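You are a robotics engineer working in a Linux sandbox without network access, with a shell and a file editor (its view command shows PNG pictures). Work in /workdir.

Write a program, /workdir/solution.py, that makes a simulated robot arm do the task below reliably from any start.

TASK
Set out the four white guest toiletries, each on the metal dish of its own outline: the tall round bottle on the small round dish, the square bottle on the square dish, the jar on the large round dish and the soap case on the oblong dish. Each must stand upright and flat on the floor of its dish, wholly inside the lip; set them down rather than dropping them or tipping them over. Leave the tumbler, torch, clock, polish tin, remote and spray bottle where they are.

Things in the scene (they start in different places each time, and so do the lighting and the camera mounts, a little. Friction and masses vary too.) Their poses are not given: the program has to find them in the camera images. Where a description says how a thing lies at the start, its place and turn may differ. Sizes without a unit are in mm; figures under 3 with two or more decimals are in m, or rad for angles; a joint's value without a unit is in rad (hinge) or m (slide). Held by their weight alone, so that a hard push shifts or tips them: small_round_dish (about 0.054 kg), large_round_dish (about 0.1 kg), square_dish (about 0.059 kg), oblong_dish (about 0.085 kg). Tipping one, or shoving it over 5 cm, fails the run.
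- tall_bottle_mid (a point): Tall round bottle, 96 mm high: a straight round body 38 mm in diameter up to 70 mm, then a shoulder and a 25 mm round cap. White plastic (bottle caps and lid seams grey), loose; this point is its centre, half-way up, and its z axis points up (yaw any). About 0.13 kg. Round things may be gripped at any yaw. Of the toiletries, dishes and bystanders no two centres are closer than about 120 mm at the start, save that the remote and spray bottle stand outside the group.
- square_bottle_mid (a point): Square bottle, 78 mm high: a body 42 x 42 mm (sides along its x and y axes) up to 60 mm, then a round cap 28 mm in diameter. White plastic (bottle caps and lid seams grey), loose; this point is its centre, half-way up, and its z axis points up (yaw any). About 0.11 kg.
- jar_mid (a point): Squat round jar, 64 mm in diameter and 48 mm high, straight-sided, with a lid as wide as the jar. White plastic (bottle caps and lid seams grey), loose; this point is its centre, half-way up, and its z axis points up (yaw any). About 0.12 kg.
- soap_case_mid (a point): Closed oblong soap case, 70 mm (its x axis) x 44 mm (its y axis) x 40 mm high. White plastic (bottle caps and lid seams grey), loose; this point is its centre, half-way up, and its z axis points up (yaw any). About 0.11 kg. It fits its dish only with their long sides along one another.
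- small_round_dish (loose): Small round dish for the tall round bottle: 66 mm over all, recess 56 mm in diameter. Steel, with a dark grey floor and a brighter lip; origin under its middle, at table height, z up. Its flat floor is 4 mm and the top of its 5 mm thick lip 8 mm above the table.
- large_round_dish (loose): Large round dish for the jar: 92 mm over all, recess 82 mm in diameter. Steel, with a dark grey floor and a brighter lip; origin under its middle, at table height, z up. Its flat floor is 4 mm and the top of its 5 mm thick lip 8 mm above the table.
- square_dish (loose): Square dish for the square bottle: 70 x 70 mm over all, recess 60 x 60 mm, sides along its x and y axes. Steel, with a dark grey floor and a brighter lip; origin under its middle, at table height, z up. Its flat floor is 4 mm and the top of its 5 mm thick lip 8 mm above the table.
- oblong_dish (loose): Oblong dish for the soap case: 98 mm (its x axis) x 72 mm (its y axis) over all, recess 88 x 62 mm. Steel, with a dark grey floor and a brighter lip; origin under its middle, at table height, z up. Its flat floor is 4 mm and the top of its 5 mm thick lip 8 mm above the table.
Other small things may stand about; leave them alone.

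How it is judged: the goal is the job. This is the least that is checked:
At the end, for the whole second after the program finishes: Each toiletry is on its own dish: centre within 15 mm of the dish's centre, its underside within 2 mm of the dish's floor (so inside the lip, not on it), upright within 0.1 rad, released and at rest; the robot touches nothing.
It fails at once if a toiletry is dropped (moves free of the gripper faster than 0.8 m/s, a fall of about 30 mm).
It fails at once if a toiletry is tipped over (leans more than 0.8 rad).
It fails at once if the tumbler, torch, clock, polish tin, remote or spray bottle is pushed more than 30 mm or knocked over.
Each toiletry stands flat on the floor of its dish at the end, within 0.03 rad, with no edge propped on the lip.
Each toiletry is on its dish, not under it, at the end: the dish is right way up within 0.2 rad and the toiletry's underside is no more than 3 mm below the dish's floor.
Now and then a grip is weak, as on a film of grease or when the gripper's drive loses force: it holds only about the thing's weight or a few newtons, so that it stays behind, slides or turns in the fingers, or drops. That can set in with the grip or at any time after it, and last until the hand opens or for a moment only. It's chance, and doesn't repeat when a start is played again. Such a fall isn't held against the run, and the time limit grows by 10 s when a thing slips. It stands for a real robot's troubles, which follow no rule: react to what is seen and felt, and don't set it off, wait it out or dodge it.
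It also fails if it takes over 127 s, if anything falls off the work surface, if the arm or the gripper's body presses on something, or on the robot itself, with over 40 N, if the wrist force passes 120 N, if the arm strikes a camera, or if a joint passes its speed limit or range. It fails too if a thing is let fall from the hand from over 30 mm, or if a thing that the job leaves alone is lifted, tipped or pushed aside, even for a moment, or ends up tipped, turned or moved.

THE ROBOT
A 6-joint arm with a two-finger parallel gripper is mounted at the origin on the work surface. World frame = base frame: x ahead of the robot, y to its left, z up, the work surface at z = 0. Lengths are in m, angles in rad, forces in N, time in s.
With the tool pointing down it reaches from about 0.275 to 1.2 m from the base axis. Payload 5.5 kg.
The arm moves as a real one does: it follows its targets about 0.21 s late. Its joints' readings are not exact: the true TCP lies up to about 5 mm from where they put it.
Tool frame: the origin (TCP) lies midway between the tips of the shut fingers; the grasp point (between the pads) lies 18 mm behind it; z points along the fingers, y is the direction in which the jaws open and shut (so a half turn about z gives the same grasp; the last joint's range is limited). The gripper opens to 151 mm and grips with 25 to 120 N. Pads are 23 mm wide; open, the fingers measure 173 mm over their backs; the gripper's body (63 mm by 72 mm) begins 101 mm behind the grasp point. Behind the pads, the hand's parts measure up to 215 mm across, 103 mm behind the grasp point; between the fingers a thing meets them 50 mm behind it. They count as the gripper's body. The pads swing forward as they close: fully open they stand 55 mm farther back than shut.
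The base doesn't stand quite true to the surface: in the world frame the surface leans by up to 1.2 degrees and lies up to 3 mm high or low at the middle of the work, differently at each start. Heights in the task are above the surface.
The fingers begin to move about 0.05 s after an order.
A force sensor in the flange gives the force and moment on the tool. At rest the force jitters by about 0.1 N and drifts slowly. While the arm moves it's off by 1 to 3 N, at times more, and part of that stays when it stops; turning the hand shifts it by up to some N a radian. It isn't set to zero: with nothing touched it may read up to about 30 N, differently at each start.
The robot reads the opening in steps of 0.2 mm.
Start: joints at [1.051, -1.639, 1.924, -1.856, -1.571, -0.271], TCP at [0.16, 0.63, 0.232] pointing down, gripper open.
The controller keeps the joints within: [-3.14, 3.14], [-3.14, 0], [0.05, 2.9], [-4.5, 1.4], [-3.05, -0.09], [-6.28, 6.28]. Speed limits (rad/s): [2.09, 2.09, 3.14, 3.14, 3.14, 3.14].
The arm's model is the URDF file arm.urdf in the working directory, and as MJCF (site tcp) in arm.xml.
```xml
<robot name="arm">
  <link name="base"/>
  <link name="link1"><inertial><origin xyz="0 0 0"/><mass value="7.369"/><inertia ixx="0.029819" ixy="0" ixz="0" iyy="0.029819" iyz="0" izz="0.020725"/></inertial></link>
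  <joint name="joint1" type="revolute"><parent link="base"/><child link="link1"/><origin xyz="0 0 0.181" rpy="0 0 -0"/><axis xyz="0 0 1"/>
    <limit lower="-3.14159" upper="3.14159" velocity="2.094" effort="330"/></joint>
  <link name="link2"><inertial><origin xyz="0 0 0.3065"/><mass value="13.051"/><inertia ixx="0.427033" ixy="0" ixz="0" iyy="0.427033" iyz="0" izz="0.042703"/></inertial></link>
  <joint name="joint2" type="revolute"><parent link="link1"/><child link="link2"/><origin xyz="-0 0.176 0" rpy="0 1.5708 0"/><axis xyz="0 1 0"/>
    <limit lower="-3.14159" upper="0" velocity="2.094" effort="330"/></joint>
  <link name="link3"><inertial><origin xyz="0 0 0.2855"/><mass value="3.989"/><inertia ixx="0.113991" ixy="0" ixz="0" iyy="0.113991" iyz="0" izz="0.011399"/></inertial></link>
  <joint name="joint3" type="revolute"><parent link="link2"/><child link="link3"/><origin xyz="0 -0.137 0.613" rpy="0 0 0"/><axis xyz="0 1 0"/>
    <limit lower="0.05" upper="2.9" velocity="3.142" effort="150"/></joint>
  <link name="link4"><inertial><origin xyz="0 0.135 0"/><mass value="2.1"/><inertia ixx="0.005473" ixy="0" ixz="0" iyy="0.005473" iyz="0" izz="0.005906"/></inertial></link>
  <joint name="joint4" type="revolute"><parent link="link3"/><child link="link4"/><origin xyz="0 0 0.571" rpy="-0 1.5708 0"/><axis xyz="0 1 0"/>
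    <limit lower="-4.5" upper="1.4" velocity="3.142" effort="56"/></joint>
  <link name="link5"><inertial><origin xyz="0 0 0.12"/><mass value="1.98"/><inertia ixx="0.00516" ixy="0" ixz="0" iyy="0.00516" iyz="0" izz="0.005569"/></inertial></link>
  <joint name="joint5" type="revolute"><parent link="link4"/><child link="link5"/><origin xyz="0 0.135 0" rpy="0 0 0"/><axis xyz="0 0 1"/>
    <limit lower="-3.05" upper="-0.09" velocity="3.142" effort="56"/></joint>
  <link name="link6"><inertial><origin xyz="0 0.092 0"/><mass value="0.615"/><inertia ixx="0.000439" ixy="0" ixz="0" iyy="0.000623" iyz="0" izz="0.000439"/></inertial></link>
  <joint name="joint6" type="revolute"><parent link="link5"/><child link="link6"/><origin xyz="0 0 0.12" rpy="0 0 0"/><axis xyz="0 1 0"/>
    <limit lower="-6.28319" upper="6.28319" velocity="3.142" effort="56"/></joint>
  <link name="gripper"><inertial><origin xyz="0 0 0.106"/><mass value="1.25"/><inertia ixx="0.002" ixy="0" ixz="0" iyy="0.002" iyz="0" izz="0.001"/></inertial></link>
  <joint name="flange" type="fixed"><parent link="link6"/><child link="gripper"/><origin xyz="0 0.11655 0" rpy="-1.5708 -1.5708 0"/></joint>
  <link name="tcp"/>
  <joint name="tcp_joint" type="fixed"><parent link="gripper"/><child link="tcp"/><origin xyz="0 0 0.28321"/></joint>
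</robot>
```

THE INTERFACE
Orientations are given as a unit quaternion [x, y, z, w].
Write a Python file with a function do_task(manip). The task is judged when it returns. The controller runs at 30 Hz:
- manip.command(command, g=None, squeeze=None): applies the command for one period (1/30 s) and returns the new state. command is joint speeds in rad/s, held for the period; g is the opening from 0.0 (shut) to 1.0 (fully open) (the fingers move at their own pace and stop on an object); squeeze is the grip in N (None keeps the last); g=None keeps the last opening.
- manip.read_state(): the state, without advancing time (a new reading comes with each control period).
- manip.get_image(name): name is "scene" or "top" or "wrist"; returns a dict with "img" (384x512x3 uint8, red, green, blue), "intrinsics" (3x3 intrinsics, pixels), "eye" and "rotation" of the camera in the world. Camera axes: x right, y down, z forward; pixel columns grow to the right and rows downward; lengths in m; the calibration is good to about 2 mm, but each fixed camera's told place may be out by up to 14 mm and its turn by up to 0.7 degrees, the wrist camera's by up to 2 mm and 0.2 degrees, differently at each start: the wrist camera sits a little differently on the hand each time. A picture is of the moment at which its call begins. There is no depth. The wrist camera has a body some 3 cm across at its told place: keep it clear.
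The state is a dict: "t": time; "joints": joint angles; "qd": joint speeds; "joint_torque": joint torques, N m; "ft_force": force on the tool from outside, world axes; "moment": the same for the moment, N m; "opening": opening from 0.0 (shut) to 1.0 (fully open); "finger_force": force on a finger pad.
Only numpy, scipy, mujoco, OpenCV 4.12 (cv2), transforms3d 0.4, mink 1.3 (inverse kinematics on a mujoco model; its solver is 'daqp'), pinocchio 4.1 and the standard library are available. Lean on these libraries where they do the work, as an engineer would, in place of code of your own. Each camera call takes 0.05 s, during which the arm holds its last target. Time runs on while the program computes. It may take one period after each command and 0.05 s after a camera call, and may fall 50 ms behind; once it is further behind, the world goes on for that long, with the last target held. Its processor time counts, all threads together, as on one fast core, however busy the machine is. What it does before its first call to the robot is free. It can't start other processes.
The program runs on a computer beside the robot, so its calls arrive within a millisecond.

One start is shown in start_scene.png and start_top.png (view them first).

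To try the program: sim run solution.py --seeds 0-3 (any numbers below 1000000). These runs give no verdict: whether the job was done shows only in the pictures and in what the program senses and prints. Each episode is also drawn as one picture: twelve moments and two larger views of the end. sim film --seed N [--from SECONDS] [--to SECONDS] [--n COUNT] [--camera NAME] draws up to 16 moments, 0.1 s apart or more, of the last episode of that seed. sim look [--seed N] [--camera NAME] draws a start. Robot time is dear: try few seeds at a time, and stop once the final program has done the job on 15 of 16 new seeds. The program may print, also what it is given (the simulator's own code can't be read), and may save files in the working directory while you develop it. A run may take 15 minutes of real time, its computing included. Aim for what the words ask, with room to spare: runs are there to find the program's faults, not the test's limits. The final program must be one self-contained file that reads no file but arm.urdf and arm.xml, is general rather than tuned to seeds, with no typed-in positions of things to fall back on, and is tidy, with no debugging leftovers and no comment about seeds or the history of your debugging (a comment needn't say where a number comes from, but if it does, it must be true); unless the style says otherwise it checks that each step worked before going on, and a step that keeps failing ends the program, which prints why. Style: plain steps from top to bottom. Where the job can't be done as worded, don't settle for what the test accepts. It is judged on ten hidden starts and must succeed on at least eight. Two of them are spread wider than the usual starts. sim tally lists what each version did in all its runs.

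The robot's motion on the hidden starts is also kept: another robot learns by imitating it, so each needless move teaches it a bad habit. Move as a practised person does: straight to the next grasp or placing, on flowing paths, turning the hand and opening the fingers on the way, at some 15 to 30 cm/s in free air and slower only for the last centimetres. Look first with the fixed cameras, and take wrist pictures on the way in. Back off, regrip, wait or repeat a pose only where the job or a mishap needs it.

View /workdir/start_scene.png

View /workdir/start_top.png

```bash
cd /workdir; ls -la; cat arm.xml; sim --help; sim run --help; sim look --help; nproc
```

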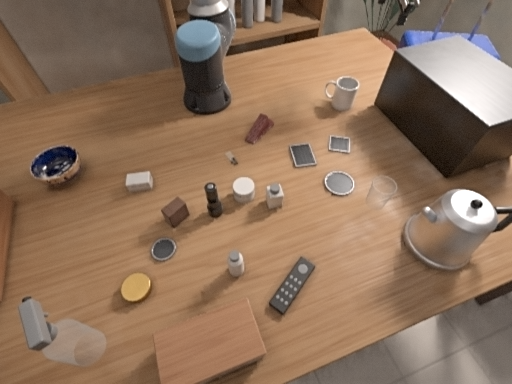

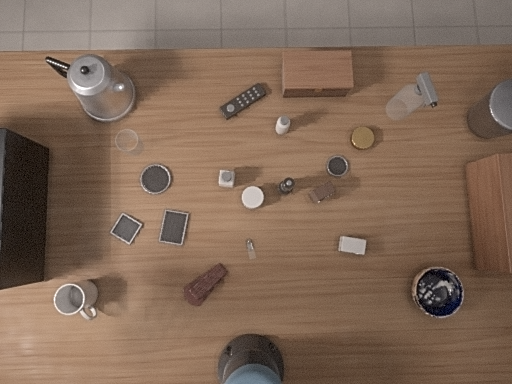

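```text
total 560
drwxr-xr-x  3 agent agent   4096 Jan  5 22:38 .
drwxr-xr-x 23 root  root    4096 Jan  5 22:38 ..
-rw-r--r--  1 agent agent   2863 Jan  1  1970 arm.urdf
-rw-r--r--  1 agent agent   1917 Jan  1  1970 arm.xml
drwxr-xr-x  2 agent agent   4096 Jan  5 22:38 pics
-rw-r--r--  1 agent agent 261438 Jan  1  1970 start_scene.png
-rw-r--r--  1 agent agent 290094 Jan  1  1970 start_top.png
<mujoco model="arm">
  <compiler angle="radian" eulerseq="XYZ"/>
  <worldbody>
    <body name="link1" pos="0 0 0.181" euler="0 0 -0">
      <joint name="joint1" axis="0 0 1" range="-3.14159 3.14159" armature="7.42"/>
      <inertial pos="0 0 0" mass="7.369" fullinertia="0.029819 0.029819 0.020725 0 0 0"/>
      <body name="link2" pos="-0 0.176 0" euler="0 1.5708 0">
        <joint name="joint2" axis="0 1 0" range="-3.14159 0" armature="7.43"/>
        <inertial pos="0 0 0.3065" mass="13.051" fullinertia="0.427033 0.427033 0.042703 0 0 0"/>
        <body name="link3" pos="0 -0.137 0.613" euler="0 0 0">
          <joint name="joint3" axis="0 1 0" range="0.05 2.9" armature="2.79"/>
          <inertial pos="0 0 0.2855" mass="3.989" fullinertia="0.113991 0.113991 0.011399 0 0 0"/>
          <body name="link4" pos="0 0 0.571" euler="-0 1.5708 0">
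            <joint name="joint4" axis="0 1 0" range="-4.5 1.4" armature="0.85"/>
            <inertial pos="0 0.135 0" mass="2.1" fullinertia="0.005473 0.005473 0.005906 0 0 0"/>
            <body name="link5" pos="0 0.135 0" euler="0 0 0">
              <joint name="joint5" axis="0 0 1" range="-3.05 -0.09" armature="0.842"/>
              <inertial pos="0 0 0.12" mass="1.98" fullinertia="0.00516 0.00516 0.005569 0 0 0"/>
              <body name="link6" pos="0 0 0.12" euler="0 0 0">
                <joint name="joint6" axis="0 1 0" range="-6.28319 6.28319" armature="0.833"/>
                <inertial pos="0 0.092 0" mass="0.615" fullinertia="0.000439 0.000623 0.000439 0 0 0"/>
                <body name="gripper" pos="0 0.11655 0" euler="-1.5708 -1.5708 0">
                  <inertial pos="0 0 0.106" mass="1.25" diaginertia="0.002 0.002 0.001"/>
                  <site name="tcp" pos="0 0 0.28321"/>
                </body>
              </body>
            </body>
          </body>
        </body>
      </body>
    </body>
  </worldbody>
</mujoco>usage: sim [-h] {run,look,film,tally} ...

positional arguments:
  {run,look,film,tally}

options:
  -h, --help            show this help message and exit
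usage: sim run [-h] [--seeds SEEDS] [--film] program

positional arguments:
  program

options:
  -h, --help     show this help message and exit
  --seeds SEEDS
  --film
usage: sim look [-h] [--seed SEED] [--camera CAMERA]

options:
  -h, --help       show this help message and exit
  --seed SEED
  --camera CAMERA
4
```

```bash
cd /workdir; mkdir -p data; cat > grab.py <<'E'
import numpy as np, pickle, os, time
def do_task(m):
    d={n:m.get_image(n) for n in ("top","scene","wrist")}
    d['top2']=m.get_image('top'); d['scene2']=m.get_image('scene')
    d['state']=m.read_state()
    for n in ("top","scene","wrist"):
        print(n,{k:np.round(v,3).tolist() for k,v in d[n].items() if k!='img'})
    print(d['state'])
    f='data/start_%08x.pkl'%(int(d['top']['img'].sum()))
    print(f)
    pickle.dump(d,open(f,'wb'))
E
time sim run grab.py --seeds 0-1; time sim look --seed 2; sim look --seed 2 --camera wrist; ls pics data; sim tally
```

```text
seed 0: ran (1.55 s)
  peaks (forces smoothed over 0.04 s; joint_speed as a share of its limit): {'wrist_N': 0.04, 'joint_speed': 0.0}
  printed:
    top {'intrinsics': [[391.955, 0.0, 253.435], [0.0, 391.955, 189.58], [0.0, 0.0, 1.0]], 'eye': [0.359, -0.029, 1.194], 'rotation': [-0.7, 0.71, -0.048, 0.054]}
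    scene {'intrinsics': [[294.669, 0.0, 252.529], [0.0, 294.669, 186.951], [0.0, 0.0, 1.0]], 'eye': [0.964, -0.163, 0.772], 'rotation': [0.768, 0.567, -0.168, -0.244]}
    wrist {'intrinsics': [[419.175, 0.0, 255.392], [0.0, 419.175, 191.353], [0.0, 0.0, 1.0]], 'eye': [0.191, 0.725, 0.455], 'rotation': [0.975, -0.122, -0.023, 0.185]}
    {'t': 0.25, 'joints': array([ 1.05100056, -1.63869996,  1.92419894, -1.85630075, -1.57079958,
           -0.27099796]), 'qd': array([-2.85445781e-04, -7.09703583e-04, -6.73778785e-05,  2.15498808e-04,
            3.62342440e-04,  1.06581704e-03]), 'joint_torque': array([ 3.25704547e-02, -4.11426745e+01, -4.69707826e+01, -4.48805484e+00,
            2.87984509e-02,  1.20922217e-02]), 'ft_force': array([ 2.47887146,  4.00147909, -7.10351813]), 'moment': array([ 0.11265222, -0.14999026, -0.04882937]), 'finger_force': 0.0, 'opening': 1.0001923076923076}
    data/start_046ec110.pkl
seed 1: ran (1.55 s)
  peaks (forces smoothed over 0.04 s; joint_speed as a share of its limit): {'wrist_N': 0.03, 'joint_speed': 0.0}
  printed:
    top {'intrinsics': [[391.955, 0.0, 253.435], [0.0, 391.955, 189.58], [0.0, 0.0, 1.0]], 'eye': [0.35, -0.001, 1.21], 'rotation': [-0.698, 0.713, -0.047, 0.05]}
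    scene {'intrinsics': [[294.669, 0.0, 252.529], [0.0, 294.669, 186.951], [0.0, 0.0, 1.0]], 'eye': [0.982, -0.175, 0.719], 'rotation': [0.779, 0.542, -0.179, -0.259]}
    wrist {'intrinsics': [[419.175, 0.0, 255.392], [0.0, 419.175, 191.353], [0.0, 0.0, 1.0]], 'eye': [0.191, 0.725, 0.455], 'rotation': [0.975, -0.122, -0.023, 0.185]}
    {'t': 0.25, 'joints': array([ 1.05100005, -1.63869804,  1.92420106, -1.85629909, -1.57079953,
           -0.27099892]), 'qd': array([-0.0007765 ,  0.00040422, -0.00021183,  0.00062387, -0.0006905 ,
           -0.00076172]), 'joint_torque': array([-8.68657071e-01, -3.96450025e+01, -4.72784987e+01, -4.55311175e+00,
           -7.02066238e-02,  1.60523019e-02]), 'ft_force': array([ 0.33805226, -4.64817614, -2.22183701]), 'moment': array([-0.0548445 ,  0.01516498, -0.05341505]), 'finger_force': 0.0, 'opening': 1.0001923076923076}
    data/start_03f03c77.pkl
2 run
picture: /workdir/pics/look_1.png
picture: /workdir/pics/look_2.png
data:
start_03f03c77.pkl
start_046ec110.pkl

pics:
look_1.png
look_2.png
version 1, grab.py: 2 runs, on seeds 0-1; peak wrist force 0 N, highest fall 0 mm, largest shift of a thing to be left alone 0 mm
The program as it stands hasn't run.

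real	0m3.302s
user	0m0.029s
sys	0m0.000s

real	0m1.789s
user	0m0.020s
sys	0m0.012s
```

```bash
cd /workdir; sim run grab.py --seeds 2-11 | grep -E "^seed|data/|top |scene "; python -c "
import cv2;print(cv2.imread('pics/look_1.png').shape)"
```

View /workdir/pics/look_2.png

```text
seed 2: ran (1.55 s)
    top {'intrinsics': [[391.955, 0.0, 253.435], [0.0, 391.955, 189.58], [0.0, 0.0, 1.0]], 'eye': [0.344, -0.007, 1.222], 'rotation': [0.709, -0.701, 0.059, -0.051]}
    scene {'intrinsics': [[294.669, 0.0, 252.529], [0.0, 294.669, 186.951], [0.0, 0.0, 1.0]], 'eye': [0.977, -0.151, 0.747], 'rotation': [0.763, 0.575, -0.175, -0.238]}
    data/start_043af36a.pkl
seed 3: ran (1.55 s)
    top {'intrinsics': [[391.955, 0.0, 253.435], [0.0, 391.955, 189.58], [0.0, 0.0, 1.0]], 'eye': [0.337, -0.012, 1.215], 'rotation': [0.713, -0.697, 0.046, -0.053]}
    scene {'intrinsics': [[294.669, 0.0, 252.529], [0.0, 294.669, 186.951], [0.0, 0.0, 1.0]], 'eye': [0.967, -0.16, 0.757], 'rotation': [0.771, 0.569, -0.168, -0.232]}
    data/start_0456a03a.pkl
seed 4: ran (1.55 s)
    top {'intrinsics': [[391.955, 0.0, 253.435], [0.0, 391.955, 189.58], [0.0, 0.0, 1.0]], 'eye': [0.348, -0.012, 1.21], 'rotation': [0.708, -0.703, 0.046, -0.057]}
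    scene {'intrinsics': [[294.669, 0.0, 252.529], [0.0, 294.669, 186.951], [0.0, 0.0, 1.0]], 'eye': [0.987, -0.13, 0.756], 'rotation': [0.765, 0.561, -0.195, -0.251]}
    data/start_046e5790.pkl
seed 5: ran (1.55 s)
    top {'intrinsics': [[391.955, 0.0, 253.435], [0.0, 391.955, 189.58], [0.0, 0.0, 1.0]], 'eye': [0.346, -0.014, 1.195], 'rotation': [-0.698, 0.713, -0.05, 0.05]}
    scene {'intrinsics': [[294.669, 0.0, 252.529], [0.0, 294.669, 186.951], [0.0, 0.0, 1.0]], 'eye': [0.974, -0.175, 0.751], 'rotation': [0.769, 0.566, -0.167, -0.246]}
    data/start_04018001.pkl
seed 6: ran (1.55 s)
    top {'intrinsics': [[391.955, 0.0, 253.435], [0.0, 391.955, 189.58], [0.0, 0.0, 1.0]], 'eye': [0.386, -0.022, 1.208], 'rotation': [0.711, -0.701, 0.042, -0.041]}
    scene {'intrinsics': [[294.669, 0.0, 252.529], [0.0, 294.669, 186.951], [0.0, 0.0, 1.0]], 'eye': [0.978, -0.158, 0.758], 'rotation': [0.776, 0.554, -0.174, -0.248]}
    data/start_03d825e1.pkl
seed 7: ran (1.55 s)
    top {'intrinsics': [[391.955, 0.0, 253.435], [0.0, 391.955, 189.58], [0.0, 0.0, 1.0]], 'eye': [0.316, -0.035, 1.191], 'rotation': [0.715, -0.694, 0.051, -0.073]}
    scene {'intrinsics': [[294.669, 0.0, 252.529], [0.0, 294.669, 186.951], [0.0, 0.0, 1.0]], 'eye': [0.947, -0.175, 0.731], 'rotation': [0.782, 0.547, -0.169, -0.245]}
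    data/start_0456a8af.pkl
seed 8: ran (1.55 s)
    top {'intrinsics': [[391.955, 0.0, 253.435], [0.0, 391.955, 189.58], [0.0, 0.0, 1.0]], 'eye': [0.374, 0.001, 1.211], 'rotation': [0.714, -0.698, 0.054, -0.033]}
    scene {'intrinsics': [[294.669, 0.0, 252.529], [0.0, 294.669, 186.951], [0.0, 0.0, 1.0]], 'eye': [1.005, -0.15, 0.724], 'rotation': [0.757, 0.569, -0.201, -0.252]}
    data/start_0408d8cc.pkl
seed 9: ran (1.55 s)
    top {'intrinsics': [[391.955, 0.0, 253.435], [0.0, 391.955, 189.58], [0.0, 0.0, 1.0]], 'eye': [0.367, 0.008, 1.216], 'rotation': [-0.695, 0.716, -0.055, 0.047]}
    scene {'intrinsics': [[294.669, 0.0, 252.529], [0.0, 294.669, 186.951], [0.0, 0.0, 1.0]], 'eye': [0.976, -0.138, 0.734], 'rotation': [0.769, 0.561, -0.181, -0.248]}
    data/start_0438f63e.pkl
seed 10: ran (1.55 s)
    top {'intrinsics': [[391.955, 0.0, 253.435], [0.0, 391.955, 189.58], [0.0, 0.0, 1.0]], 'eye': [0.389, -0.027, 1.221], 'rotation': [0.715, -0.698, 0.031, -0.035]}
    scene {'intrinsics': [[294.669, 0.0, 252.529], [0.0, 294.669, 186.951], [0.0, 0.0, 1.0]], 'eye': [0.977, -0.148, 0.748], 'rotation': [0.778, 0.557, -0.165, -0.24]}
    data/start_041baa38.pkl
seed 11: ran (1.55 s)
    top {'intrinsics': [[391.955, 0.0, 253.435], [0.0, 391.955, 189.58], [0.0, 0.0, 1.0]], 'eye': [0.328, -0.005, 1.216], 'rotation': [-0.703, 0.707, -0.051, 0.056]}
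    scene {'intrinsics': [[294.669, 0.0, 252.529], [0.0, 294.669, 186.951], [0.0, 0.0, 1.0]], 'eye': [0.951, -0.131, 0.752], 'rotation': [0.76, 0.58, -0.18, -0.23]}
    data/start_047cae49.pkl
(384, 512, 3)
```

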